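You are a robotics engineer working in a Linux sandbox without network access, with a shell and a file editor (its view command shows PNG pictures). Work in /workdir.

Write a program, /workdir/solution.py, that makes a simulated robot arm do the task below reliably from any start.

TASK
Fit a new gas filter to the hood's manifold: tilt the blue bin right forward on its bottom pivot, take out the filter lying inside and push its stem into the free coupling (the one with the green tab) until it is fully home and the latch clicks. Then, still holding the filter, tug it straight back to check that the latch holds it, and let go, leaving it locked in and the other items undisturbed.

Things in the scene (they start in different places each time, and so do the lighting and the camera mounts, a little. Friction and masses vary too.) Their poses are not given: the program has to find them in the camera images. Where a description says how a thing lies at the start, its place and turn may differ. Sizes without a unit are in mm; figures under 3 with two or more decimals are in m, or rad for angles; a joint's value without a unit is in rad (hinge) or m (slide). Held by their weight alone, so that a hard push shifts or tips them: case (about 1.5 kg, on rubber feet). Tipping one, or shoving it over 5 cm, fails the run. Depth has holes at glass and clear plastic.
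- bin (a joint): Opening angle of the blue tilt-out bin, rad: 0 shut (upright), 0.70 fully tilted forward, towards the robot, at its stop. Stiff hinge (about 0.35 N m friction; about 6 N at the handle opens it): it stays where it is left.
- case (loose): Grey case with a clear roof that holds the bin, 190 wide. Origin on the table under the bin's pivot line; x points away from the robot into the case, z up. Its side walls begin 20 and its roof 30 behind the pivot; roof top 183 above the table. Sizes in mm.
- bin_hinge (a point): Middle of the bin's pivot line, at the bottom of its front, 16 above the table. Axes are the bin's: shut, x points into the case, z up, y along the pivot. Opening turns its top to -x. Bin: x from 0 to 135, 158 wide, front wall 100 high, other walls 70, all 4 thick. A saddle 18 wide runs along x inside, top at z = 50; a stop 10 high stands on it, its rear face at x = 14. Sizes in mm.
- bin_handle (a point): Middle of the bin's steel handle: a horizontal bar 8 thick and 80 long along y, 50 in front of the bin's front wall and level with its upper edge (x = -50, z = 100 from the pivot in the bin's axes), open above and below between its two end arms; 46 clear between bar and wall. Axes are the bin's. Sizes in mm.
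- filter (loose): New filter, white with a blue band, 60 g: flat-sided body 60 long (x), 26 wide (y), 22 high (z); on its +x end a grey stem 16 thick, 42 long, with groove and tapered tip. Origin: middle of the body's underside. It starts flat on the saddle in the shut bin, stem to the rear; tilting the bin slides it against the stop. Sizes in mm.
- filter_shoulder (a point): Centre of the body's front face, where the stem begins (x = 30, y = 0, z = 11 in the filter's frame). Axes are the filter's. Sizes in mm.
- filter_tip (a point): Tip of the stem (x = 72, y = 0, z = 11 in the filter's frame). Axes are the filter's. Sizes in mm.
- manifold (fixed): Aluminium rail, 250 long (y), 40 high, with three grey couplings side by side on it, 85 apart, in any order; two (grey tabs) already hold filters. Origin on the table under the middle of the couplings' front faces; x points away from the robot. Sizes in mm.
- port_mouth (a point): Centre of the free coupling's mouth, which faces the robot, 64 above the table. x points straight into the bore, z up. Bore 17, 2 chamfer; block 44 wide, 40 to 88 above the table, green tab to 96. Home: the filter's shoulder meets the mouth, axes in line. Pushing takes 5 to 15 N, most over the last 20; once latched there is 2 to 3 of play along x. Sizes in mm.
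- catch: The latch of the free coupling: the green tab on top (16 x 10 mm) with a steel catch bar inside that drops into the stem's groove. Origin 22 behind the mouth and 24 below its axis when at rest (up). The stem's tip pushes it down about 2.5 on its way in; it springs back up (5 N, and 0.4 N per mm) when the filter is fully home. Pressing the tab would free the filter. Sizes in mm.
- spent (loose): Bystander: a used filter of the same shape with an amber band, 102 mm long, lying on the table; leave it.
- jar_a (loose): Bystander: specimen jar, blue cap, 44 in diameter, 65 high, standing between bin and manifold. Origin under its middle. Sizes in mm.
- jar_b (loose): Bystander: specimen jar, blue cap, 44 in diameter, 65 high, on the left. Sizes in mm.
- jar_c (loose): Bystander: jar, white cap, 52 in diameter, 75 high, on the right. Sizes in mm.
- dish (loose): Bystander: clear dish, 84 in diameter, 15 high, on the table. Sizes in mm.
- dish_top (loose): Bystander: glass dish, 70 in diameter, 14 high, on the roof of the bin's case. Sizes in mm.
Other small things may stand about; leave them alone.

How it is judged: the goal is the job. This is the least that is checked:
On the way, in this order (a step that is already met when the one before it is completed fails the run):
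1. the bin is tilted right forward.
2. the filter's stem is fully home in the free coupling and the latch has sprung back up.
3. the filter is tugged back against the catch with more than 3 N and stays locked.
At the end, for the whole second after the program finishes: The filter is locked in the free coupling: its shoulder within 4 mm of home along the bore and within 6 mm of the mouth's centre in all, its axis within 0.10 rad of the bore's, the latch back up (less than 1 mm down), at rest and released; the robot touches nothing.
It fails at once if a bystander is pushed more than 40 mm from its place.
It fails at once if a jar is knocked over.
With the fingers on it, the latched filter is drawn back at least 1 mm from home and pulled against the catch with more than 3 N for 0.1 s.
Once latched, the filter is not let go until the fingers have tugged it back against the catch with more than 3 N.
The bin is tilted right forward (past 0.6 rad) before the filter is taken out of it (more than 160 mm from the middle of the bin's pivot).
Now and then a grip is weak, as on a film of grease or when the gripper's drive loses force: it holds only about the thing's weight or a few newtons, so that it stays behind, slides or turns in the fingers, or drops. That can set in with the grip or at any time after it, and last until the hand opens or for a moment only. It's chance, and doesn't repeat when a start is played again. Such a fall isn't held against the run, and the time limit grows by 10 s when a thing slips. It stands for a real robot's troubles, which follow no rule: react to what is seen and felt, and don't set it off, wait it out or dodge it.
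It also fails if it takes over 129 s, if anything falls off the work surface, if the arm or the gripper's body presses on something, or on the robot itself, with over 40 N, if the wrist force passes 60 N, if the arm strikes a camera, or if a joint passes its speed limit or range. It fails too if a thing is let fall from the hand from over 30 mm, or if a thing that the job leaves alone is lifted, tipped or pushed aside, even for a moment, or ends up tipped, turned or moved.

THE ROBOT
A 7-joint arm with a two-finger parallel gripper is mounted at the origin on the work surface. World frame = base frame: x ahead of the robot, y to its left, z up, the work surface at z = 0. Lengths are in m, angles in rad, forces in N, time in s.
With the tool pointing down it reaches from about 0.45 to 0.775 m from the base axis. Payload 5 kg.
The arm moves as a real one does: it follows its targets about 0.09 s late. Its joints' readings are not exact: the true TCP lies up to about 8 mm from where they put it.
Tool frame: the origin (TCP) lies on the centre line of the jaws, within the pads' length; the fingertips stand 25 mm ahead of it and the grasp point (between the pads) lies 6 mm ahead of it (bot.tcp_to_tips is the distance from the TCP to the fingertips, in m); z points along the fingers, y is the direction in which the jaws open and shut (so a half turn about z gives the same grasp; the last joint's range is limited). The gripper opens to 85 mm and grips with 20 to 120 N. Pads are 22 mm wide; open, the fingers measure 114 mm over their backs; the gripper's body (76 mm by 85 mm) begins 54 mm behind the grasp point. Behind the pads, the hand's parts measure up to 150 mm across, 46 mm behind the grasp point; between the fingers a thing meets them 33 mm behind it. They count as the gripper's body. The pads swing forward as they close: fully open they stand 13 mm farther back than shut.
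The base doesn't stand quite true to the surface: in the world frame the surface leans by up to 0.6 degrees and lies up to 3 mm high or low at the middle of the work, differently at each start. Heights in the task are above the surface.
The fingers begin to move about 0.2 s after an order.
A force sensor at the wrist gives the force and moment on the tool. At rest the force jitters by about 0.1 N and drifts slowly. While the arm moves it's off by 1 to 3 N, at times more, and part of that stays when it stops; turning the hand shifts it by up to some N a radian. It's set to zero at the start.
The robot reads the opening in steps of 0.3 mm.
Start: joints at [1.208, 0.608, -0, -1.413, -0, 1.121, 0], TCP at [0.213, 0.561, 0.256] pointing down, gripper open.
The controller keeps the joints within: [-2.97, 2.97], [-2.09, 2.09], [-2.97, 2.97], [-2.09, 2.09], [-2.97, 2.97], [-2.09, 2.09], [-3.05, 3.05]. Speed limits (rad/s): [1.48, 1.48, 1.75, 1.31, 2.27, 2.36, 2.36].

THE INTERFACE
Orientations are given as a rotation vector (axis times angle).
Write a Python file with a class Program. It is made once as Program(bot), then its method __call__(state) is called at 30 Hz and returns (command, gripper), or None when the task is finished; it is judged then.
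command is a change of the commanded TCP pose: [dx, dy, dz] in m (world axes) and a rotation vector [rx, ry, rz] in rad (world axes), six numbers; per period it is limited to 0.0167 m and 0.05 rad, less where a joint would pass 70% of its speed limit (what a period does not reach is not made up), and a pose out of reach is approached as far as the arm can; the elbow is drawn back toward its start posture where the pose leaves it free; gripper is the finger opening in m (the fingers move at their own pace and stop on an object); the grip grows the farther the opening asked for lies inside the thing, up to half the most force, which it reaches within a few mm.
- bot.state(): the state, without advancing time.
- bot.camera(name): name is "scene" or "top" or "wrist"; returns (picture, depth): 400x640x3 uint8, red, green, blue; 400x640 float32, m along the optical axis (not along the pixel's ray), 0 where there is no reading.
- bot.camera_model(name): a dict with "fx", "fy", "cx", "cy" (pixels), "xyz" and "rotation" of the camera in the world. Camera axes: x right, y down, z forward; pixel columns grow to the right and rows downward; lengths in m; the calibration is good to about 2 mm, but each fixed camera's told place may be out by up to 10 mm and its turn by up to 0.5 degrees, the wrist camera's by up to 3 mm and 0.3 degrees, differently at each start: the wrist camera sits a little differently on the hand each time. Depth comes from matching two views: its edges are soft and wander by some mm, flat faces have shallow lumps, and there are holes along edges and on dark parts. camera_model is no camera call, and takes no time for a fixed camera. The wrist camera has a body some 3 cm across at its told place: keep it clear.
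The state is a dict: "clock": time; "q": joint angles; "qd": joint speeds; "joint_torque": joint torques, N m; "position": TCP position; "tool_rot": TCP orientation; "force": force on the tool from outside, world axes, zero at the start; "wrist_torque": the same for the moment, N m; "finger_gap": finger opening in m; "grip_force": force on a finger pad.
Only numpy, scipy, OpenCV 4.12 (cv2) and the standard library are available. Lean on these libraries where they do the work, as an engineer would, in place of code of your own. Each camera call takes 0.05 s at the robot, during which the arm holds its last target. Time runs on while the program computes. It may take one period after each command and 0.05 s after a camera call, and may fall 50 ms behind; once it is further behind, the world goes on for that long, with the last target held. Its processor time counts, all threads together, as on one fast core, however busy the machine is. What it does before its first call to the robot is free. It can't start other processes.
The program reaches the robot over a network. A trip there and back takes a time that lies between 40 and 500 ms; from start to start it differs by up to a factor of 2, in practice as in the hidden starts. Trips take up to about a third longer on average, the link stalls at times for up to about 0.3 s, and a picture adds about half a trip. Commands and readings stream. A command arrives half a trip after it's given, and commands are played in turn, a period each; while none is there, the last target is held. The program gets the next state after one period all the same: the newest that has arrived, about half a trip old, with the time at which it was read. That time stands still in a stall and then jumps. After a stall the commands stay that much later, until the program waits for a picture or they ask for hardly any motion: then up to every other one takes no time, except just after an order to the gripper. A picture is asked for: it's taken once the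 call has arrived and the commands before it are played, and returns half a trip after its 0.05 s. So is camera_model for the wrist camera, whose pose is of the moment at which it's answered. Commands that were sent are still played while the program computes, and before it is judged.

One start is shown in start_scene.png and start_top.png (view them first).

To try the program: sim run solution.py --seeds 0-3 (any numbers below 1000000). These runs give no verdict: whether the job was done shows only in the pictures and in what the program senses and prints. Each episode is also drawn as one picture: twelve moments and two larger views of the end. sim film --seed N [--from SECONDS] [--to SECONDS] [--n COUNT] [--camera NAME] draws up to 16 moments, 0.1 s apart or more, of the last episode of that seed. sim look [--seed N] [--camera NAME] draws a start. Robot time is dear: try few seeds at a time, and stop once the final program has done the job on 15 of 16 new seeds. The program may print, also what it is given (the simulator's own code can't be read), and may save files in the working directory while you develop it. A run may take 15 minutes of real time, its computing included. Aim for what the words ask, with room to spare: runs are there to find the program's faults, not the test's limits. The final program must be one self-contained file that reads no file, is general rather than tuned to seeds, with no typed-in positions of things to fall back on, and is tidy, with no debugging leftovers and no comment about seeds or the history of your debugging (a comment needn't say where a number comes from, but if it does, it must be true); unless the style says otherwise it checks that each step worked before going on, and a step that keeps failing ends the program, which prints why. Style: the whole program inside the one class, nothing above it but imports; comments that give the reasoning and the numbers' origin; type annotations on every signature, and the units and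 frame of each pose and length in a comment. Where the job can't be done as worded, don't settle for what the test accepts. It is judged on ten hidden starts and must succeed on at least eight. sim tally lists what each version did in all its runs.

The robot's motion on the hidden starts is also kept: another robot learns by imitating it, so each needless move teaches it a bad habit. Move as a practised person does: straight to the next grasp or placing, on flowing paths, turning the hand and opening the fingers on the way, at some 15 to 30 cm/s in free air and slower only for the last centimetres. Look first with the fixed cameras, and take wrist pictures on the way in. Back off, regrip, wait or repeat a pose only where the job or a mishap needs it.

View /workdir/start_scene.png

View /workdir/start_top.png

```bash
cd /workdir; ls -la; sim --help; sim run --help; sim film --help; sim look --help; nproc; python3 -c "import numpy, scipy, cv2; print(numpy.__version__, scipy.__version__, cv2.__version__)"; pip list 2>/dev/null
```

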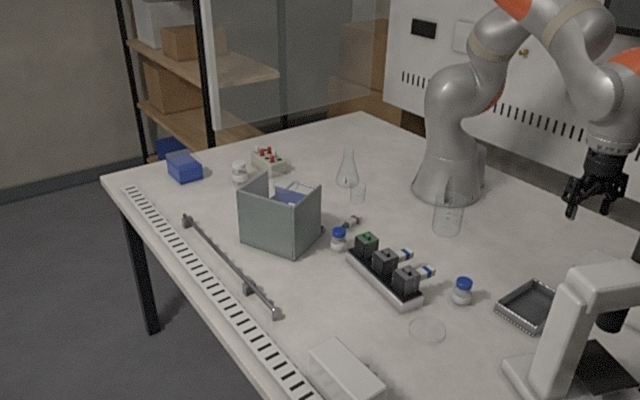

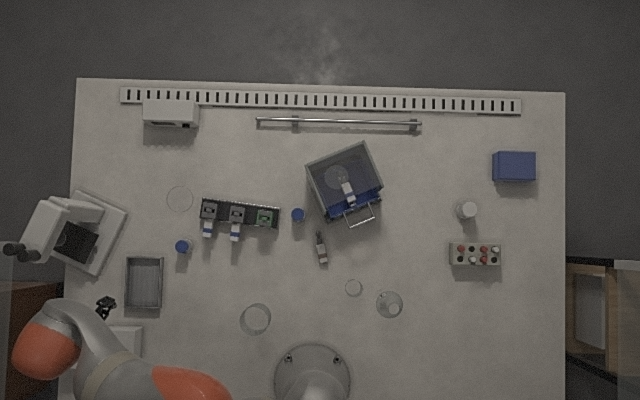

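```text
total 708
drwxr-xr-x  3 agent agent   4096 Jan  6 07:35 .
drwxr-xr-x 23 root  root    4096 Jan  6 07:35 ..
drwxr-xr-x  2 agent agent   4096 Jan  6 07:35 pics
-rw-r--r--  1 agent agent 367339 Jan  1  1970 start_scene.png
-rw-r--r--  1 agent agent 342831 Jan  1  1970 start_top.png
usage: sim [-h] {run,look,film,tally} ...

positional arguments:
  {run,look,film,tally}

options:
  -h, --help            show this help message and exit
usage: sim run [-h] [--seeds SEEDS] [--film] program

positional arguments:
  program

options:
  -h, --help     show this help message and exit
  --seeds SEEDS
  --film
usage: sim film [-h] [--seed SEED] [--from START] [--to STOP] [--n N]
                [--camera CAMERA]

options:
  -h, --help       show this help message and exit
  --seed SEED
  --from START
  --to STOP
  --n N
  --camera CAMERA
usage: sim look [-h] [--seed SEED] [--camera CAMERA]

options:
  -h, --help       show this help message and exit
  --seed SEED
  --camera CAMERA
4
2.3.5 1.16.1 4.12.0
```

```bash
cd /workdir; for s in 0 1 2 3 4 5; do sim look --seed $s --camera top; done; sim look --seed 0 --camera wrist; sim look --seed 0; ls pics
cat > grab.py <<'E'
import numpy as np, pickle, time
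class Program:
    def __init__(s,bot):
        s.bot=bot; d={}
        d['s0']=bot.state()
        for n in ['top','scene','wrist']:
            d[n]=bot.camera(n); d[n+'_m']=bot.camera_model(n); print(n,d[n+'_m'],bot.state()['clock'])
        print(d['s0'],bot.tcp_to_tips, [a for a in dir(bot) if not a.startswith('__')])
        import os
        k=len([f for f in os.listdir('data') if f.startswith('g')])
        pickle.dump(d,open(f'data/g{k}.pkl','wb'))
    def __call__(s,st): return None
E
mkdir -p data; sim run grab.py --seeds 0
```

```text
picture: /workdir/pics/look_1.png
picture: /workdir/pics/look_2.png
picture: /workdir/pics/look_3.png
picture: /workdir/pics/look_4.png
picture: /workdir/pics/look_5.png
picture: /workdir/pics/look_6.png
picture: /workdir/pics/look_7.png
picture: /workdir/pics/look_8.png
look_1.png
look_2.png
look_3.png
look_4.png
look_5.png
look_6.png
look_7.png
look_8.png
seed 0: ran (2.82 s)
  peaks (forces smoothed over 0.04 s; joint_speed as a share of its limit): {'wrist_N': 0.03, 'joint_speed': 0.0}
  printed:
    top {'fx': 529.5866784246539, 'fy': 529.5866784246539, 'cx': 320.60776446554036, 'cy': 206.65839964969902, 'xyz': array([ 0.43105982, -0.02132785,  1.67688354]), 'rotation': array([-2.16345296,  2.18607754, -0.09002069])} 0.2667
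    scene {'fx': 494.9369054402386, 'fy': 494.9369054402386, 'cx': 320.5352732315785, 'cy': 203.73993967402433, 'xyz': array([1.26313872, 0.95439741, 0.86690946]), 'rotation': array([-0.77230384, -2.37945007,  1.31157498])} 0.7583
    wrist {'fx': 299.8245820913261, 'fy': 299.8245820913261, 'cx': 316.8455314086429, 'cy': 202.45058485317318, 'xyz': array([0.24818453, 0.63138241, 0.37463764]), 'rotation': array([ 2.78976058, -0.51323316, -0.07885534])} 1.3917
    {'clock': 0.0, 'q': array([ 1.20799763e+00,  6.07798933e-01,  4.10316539e-06, -1.41319893e+00,
           -6.42096619e-08,  1.12059259e+00,  4.14815451e-06]), 'qd': array([-0.00104331, -0.00051039, -0.00129252,  0.00038047,  0.00055658,
            0.00234625,  0.00012543]), 'joint_torque': array([-1.52168713e-01, -5.82298815e+01, -6.18579227e-01,  2.39471490e+01,
           -6.62182647e-01, -2.67417547e-04,  1.64820340e-02]), 'position': array([0.21292978, 0.56093618, 0.25632212]), 'tool_rot': array([-2.58575228e+00, -1.78422809e+00, -8.13507471e-07]), 'force': array([0., 0., 0.]), 'wrist_torque': array([-0.00259733, -0.00168005, -0.0039068 ]), 'grip_force': 0.0, 'finger_gap': 0.085425} 0.025 ['IKError', 'camera', 'camera_model', 'state', 'tcp_to_tips']
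1 run
```

```bash
cd /workdir; python3 -c "
import cv2,numpy as np
ims=[cv2.imread(f'pics/look_{i}.png') for i in range(1,9)]
print([i.shape for i in ims])
ims=[cv2.resize(i,(640,400)) for i in ims]
cv2.imwrite('m.png',np.vstack([np.hstack(ims[i:i+2]) for i in range(0,8,2)]))
import pickle
d=pickle.load(open('data/g0.pkl','rb'))
o=[]
for n in ['top','scene','wrist']:
    im,z=d[n]; v=z[z>0]; lo,hi=np.percentile(v,[2,70]) if n!='top' else (1.45,1.72)
    c=cv2.applyColorMap(np.clip((z-lo)/(hi-lo)*255,0,255).astype('u1'),cv2.COLORMAP_TURBO); c[z==0]=0
    o.append(np.hstack([im[...,::-1],c]))
cv2.imwrite('m2.png',np.vstack(o))
"
```

View /workdir/m.png

View /workdir/m2.png

```text
[(400, 640, 3), (400, 640, 3), (400, 640, 3), (400, 640, 3), (400, 640, 3), (400, 640, 3), (400, 640, 3), (400, 640, 3)]
```

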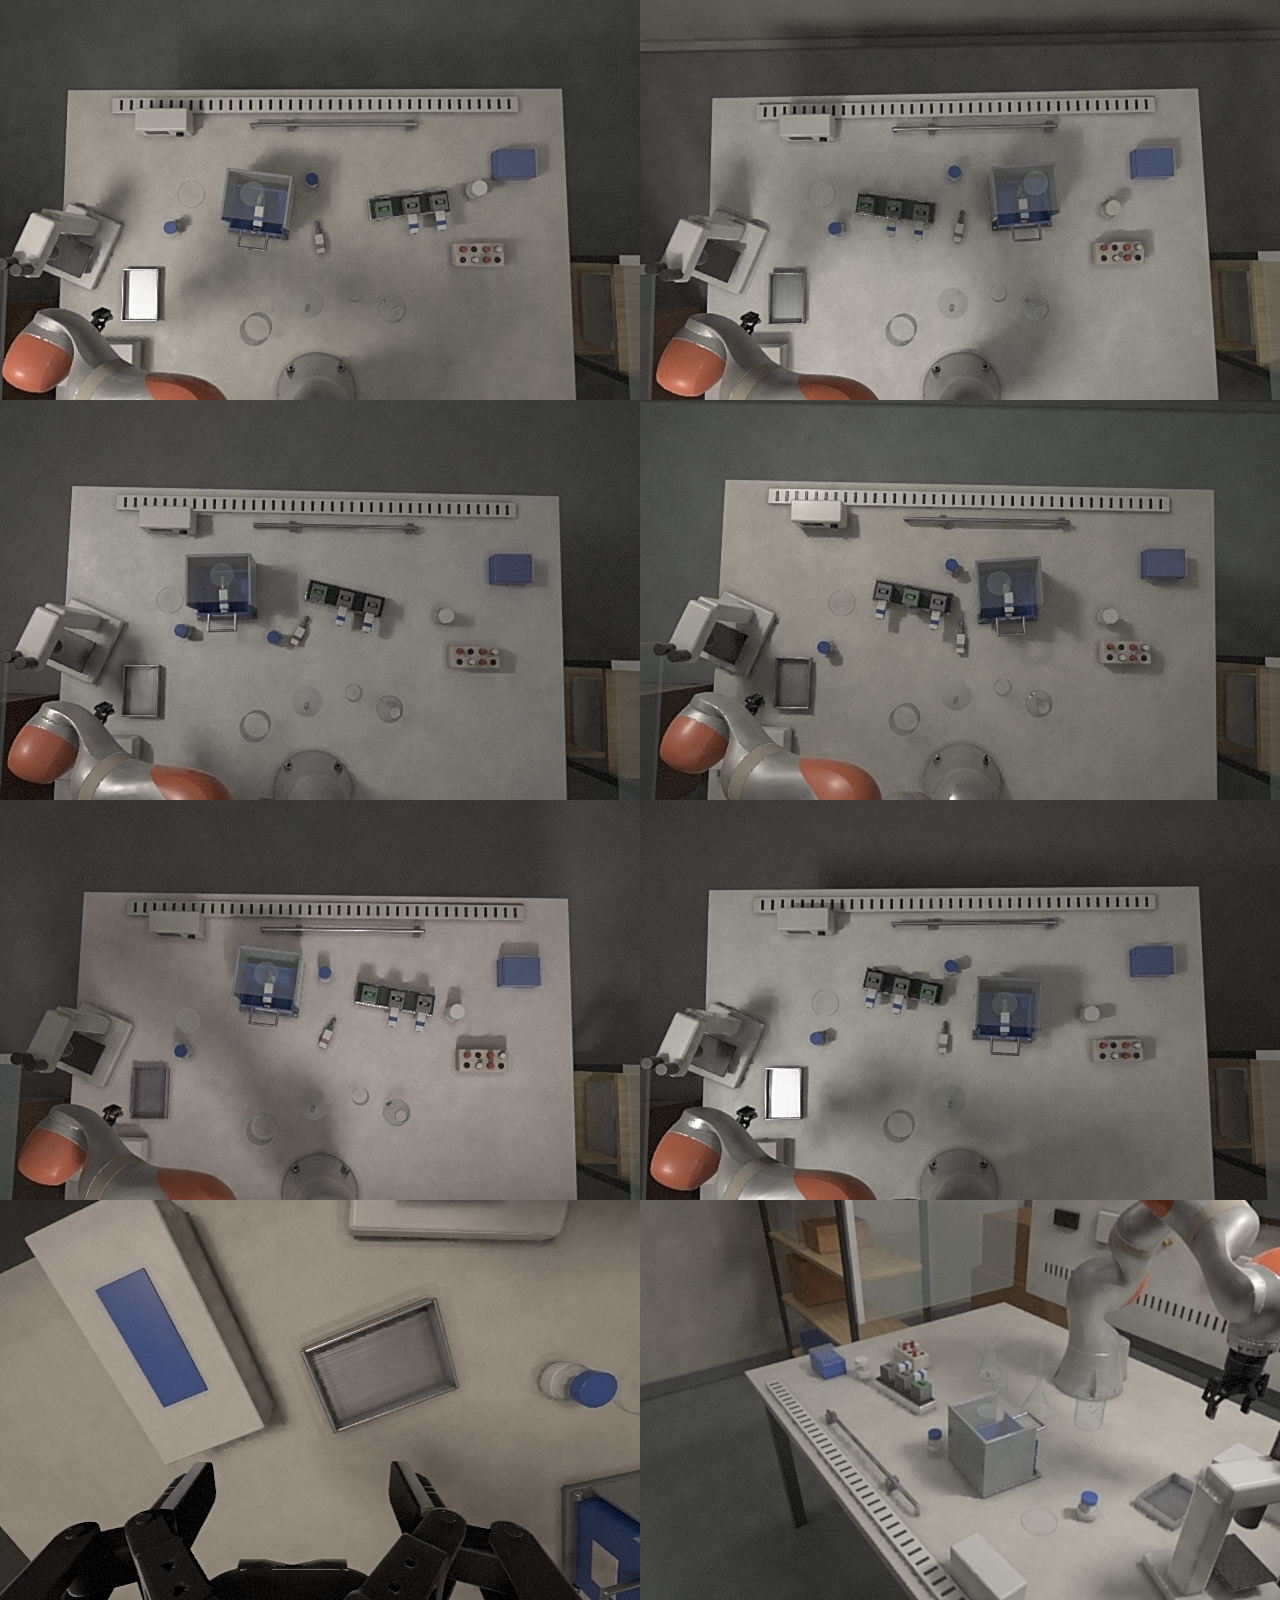

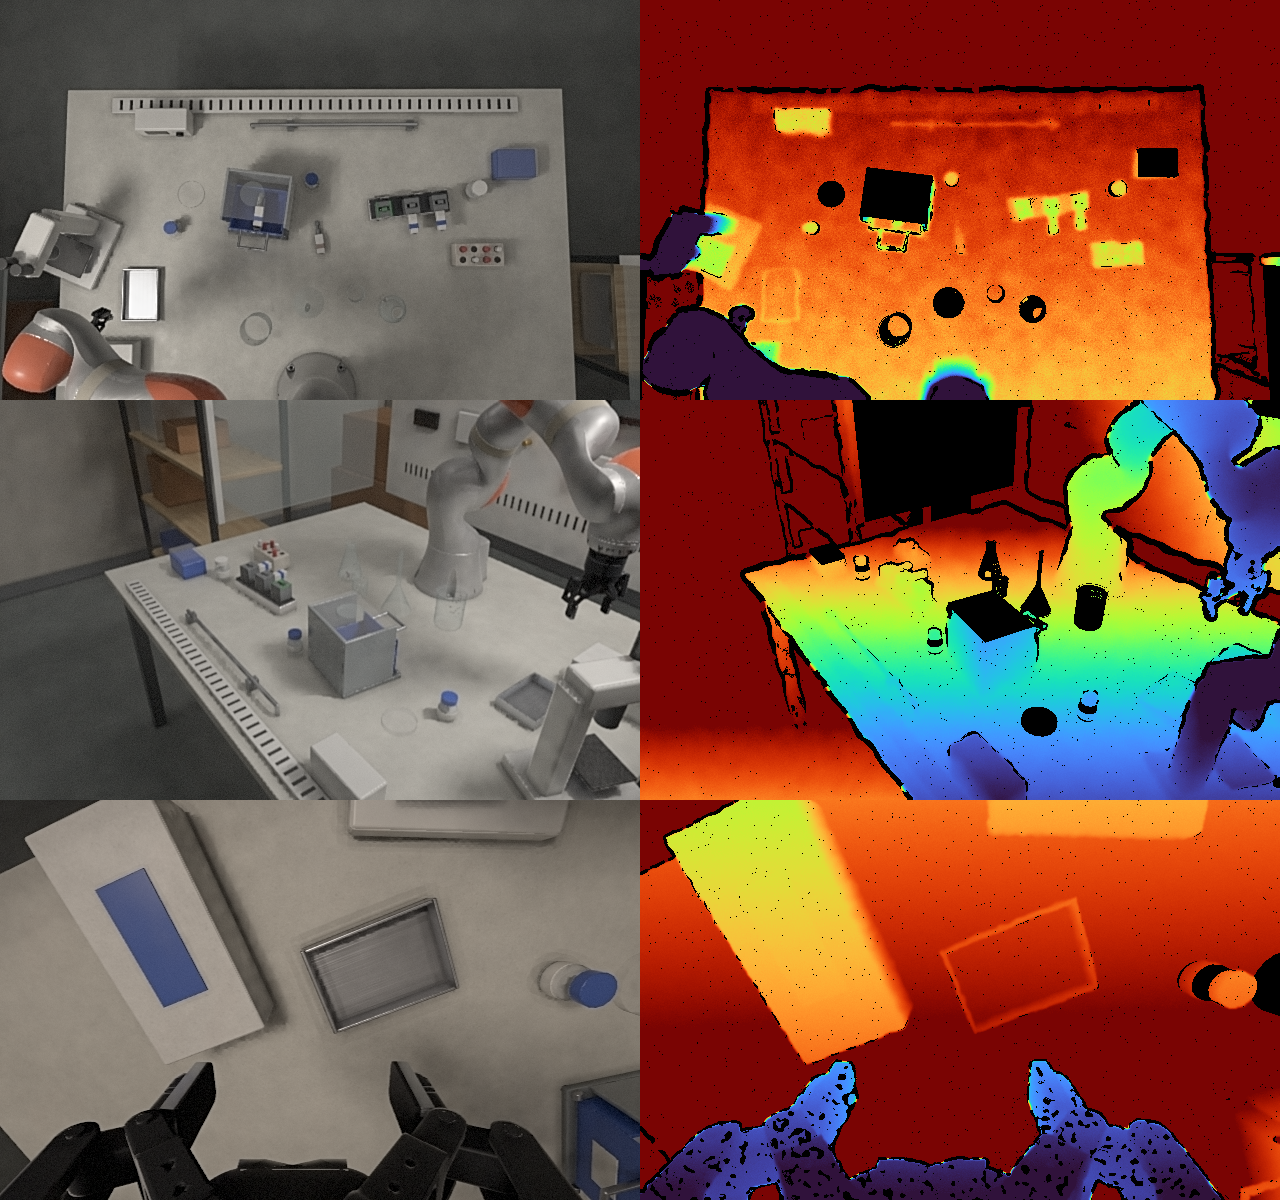

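```bash
cd /workdir; sed -i "s/; print(n,d\[n+'_m'\],bot.state()\['clock'\])/; print(n,bot.state()['clock'],end=' ')/; /print(d\['s0'\]/d" grab.py; for s in 1 2 3 4 5 6 7 8 9 10 11; do sim run grab.py --seeds $s | grep top; done; ls data pics
cat > u.py <<'E'
import numpy as np, cv2, pickle
from scipy.spatial.transform import Rotation as Rot
np.set_printoptions(precision=4,suppress=True,linewidth=160)
def cloud(z,m):
    v,u=np.indices(z.shape); P=np.dstack([(u-m['cx'])/m['fx']*z,(v-m['cy'])/m['fy']*z,z])
    return P@Rot.from_rotvec(m['rotation']).as_matrix().T+m['xyz']
def col(h,lo,hi,bad):
    c=cv2.applyColorMap(np.clip((h-lo)/(hi-lo)*255,0,255).astype('u1'),cv2.COLORMAP_TURBO); c[bad]=0; return c
E
python3 -c "
from u import *
o=[]
for k in range(12):
    d=pickle.load(open(f'data/g{k}.pkl','rb')); s=d['s0']; R=Rot.from_rotvec(s['tool_rot']); m=d['wrist_m']
    print(R.inv().apply(m['xyz']-s['position']),(R.inv()*Rot.from_rotvec(m['rotation'])).as_euler('ZYX',degrees=True),m['fx'],m['cx'],m['cy'])
    if k in(0,3,7,9):
        im,z=d['top']; P=cloud(z,d['top_m']); c=col(P[...,2],-.02,.2,z==0)
        o.append(cv2.resize(np.hstack([im[130:270,170:470,::-1],c[130:270,170:470]]),None,fx=3,fy=3,interpolation=cv2.INTER_NEAREST))
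cv2.imwrite('m.png',np.vstack(o))
"
```

View /workdir/m.png

```text
    top 0.2583 scene 0.6167 wrist 1.175 
    top 0.4 scene 0.9583 wrist 1.9583 
    top 0.2833 scene 0.6917 wrist 1.3083 
    top 0.4167 scene 1.0083 wrist 1.9583 
    top 0.3083 scene 0.8083 wrist 1.5917 
    top 0.35 scene 0.85 wrist 1.8417 
    top 0.2917 scene 0.7167 wrist 1.55 
    top 0.4333 scene 1.05 wrist 1.9917 
    top 0.3583 scene 0.8583 wrist 1.725 
    top 0.3583 scene 0.825 wrist 1.6917 
    top 0.325 scene 0.8417 wrist 1.625 
data:
g0.pkl
g1.pkl
g10.pkl
g11.pkl
g2.pkl
g3.pkl
g4.pkl
g5.pkl
g6.pkl
g7.pkl
g8.pkl
g9.pkl

pics:
look_1.png
look_2.png
look_3.png
look_4.png
look_5.png
look_6.png
look_7.png
look_8.png
[ 0.0784  0.008  -0.1183] [ 90.0549   0.0425 -17.7   ] 299.8245820913261 316.8455314086429 202.45058485317318
[ 0.0784  0.008  -0.1183] [ 90.0551   0.0424 -17.6993] 299.8245820913261 316.8455314086429 202.45058485317318
[ 0.0784  0.008  -0.1183] [ 90.0554   0.0423 -17.6993] 299.8245820913261 316.8455314086429 202.45058485317318
[ 0.0784  0.008  -0.1183] [ 90.0549   0.0425 -17.6996] 299.8245820913261 316.8455314086429 202.45058485317318
[ 0.0784  0.008  -0.1183] [ 90.0554   0.0424 -17.6997] 299.8245820913261 316.8455314086429 202.45058485317318
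[ 0.0784  0.008  -0.1183] [ 90.0554   0.0424 -17.6996] 299.8245820913261 316.8455314086429 202.45058485317318
[ 0.0784  0.008  -0.1183] [ 90.055    0.0422 -17.6995] 299.8245820913261 316.8455314086429 202.45058485317318
[ 0.0784  0.008  -0.1183] [ 90.055    0.0424 -17.6994] 299.8245820913261 316.8455314086429 202.45058485317318
[ 0.0784  0.008  -0.1183] [ 90.0547   0.0424 -17.6995] 299.8245820913261 316.8455314086429 202.45058485317318
[ 0.0784  0.008  -0.1183] [ 90.0555   0.0423 -17.6999] 299.8245820913261 316.8455314086429 202.45058485317318
[ 0.0784  0.008  -0.1183] [ 90.0552   0.0425 -17.6996] 299.8245820913261 316.8455314086429 202.45058485317318
[ 0.0784  0.008  -0.1183] [ 90.0551   0.0423 -17.699 ] 299.8245820913261 316.8455314086429 202.45058485317318
```

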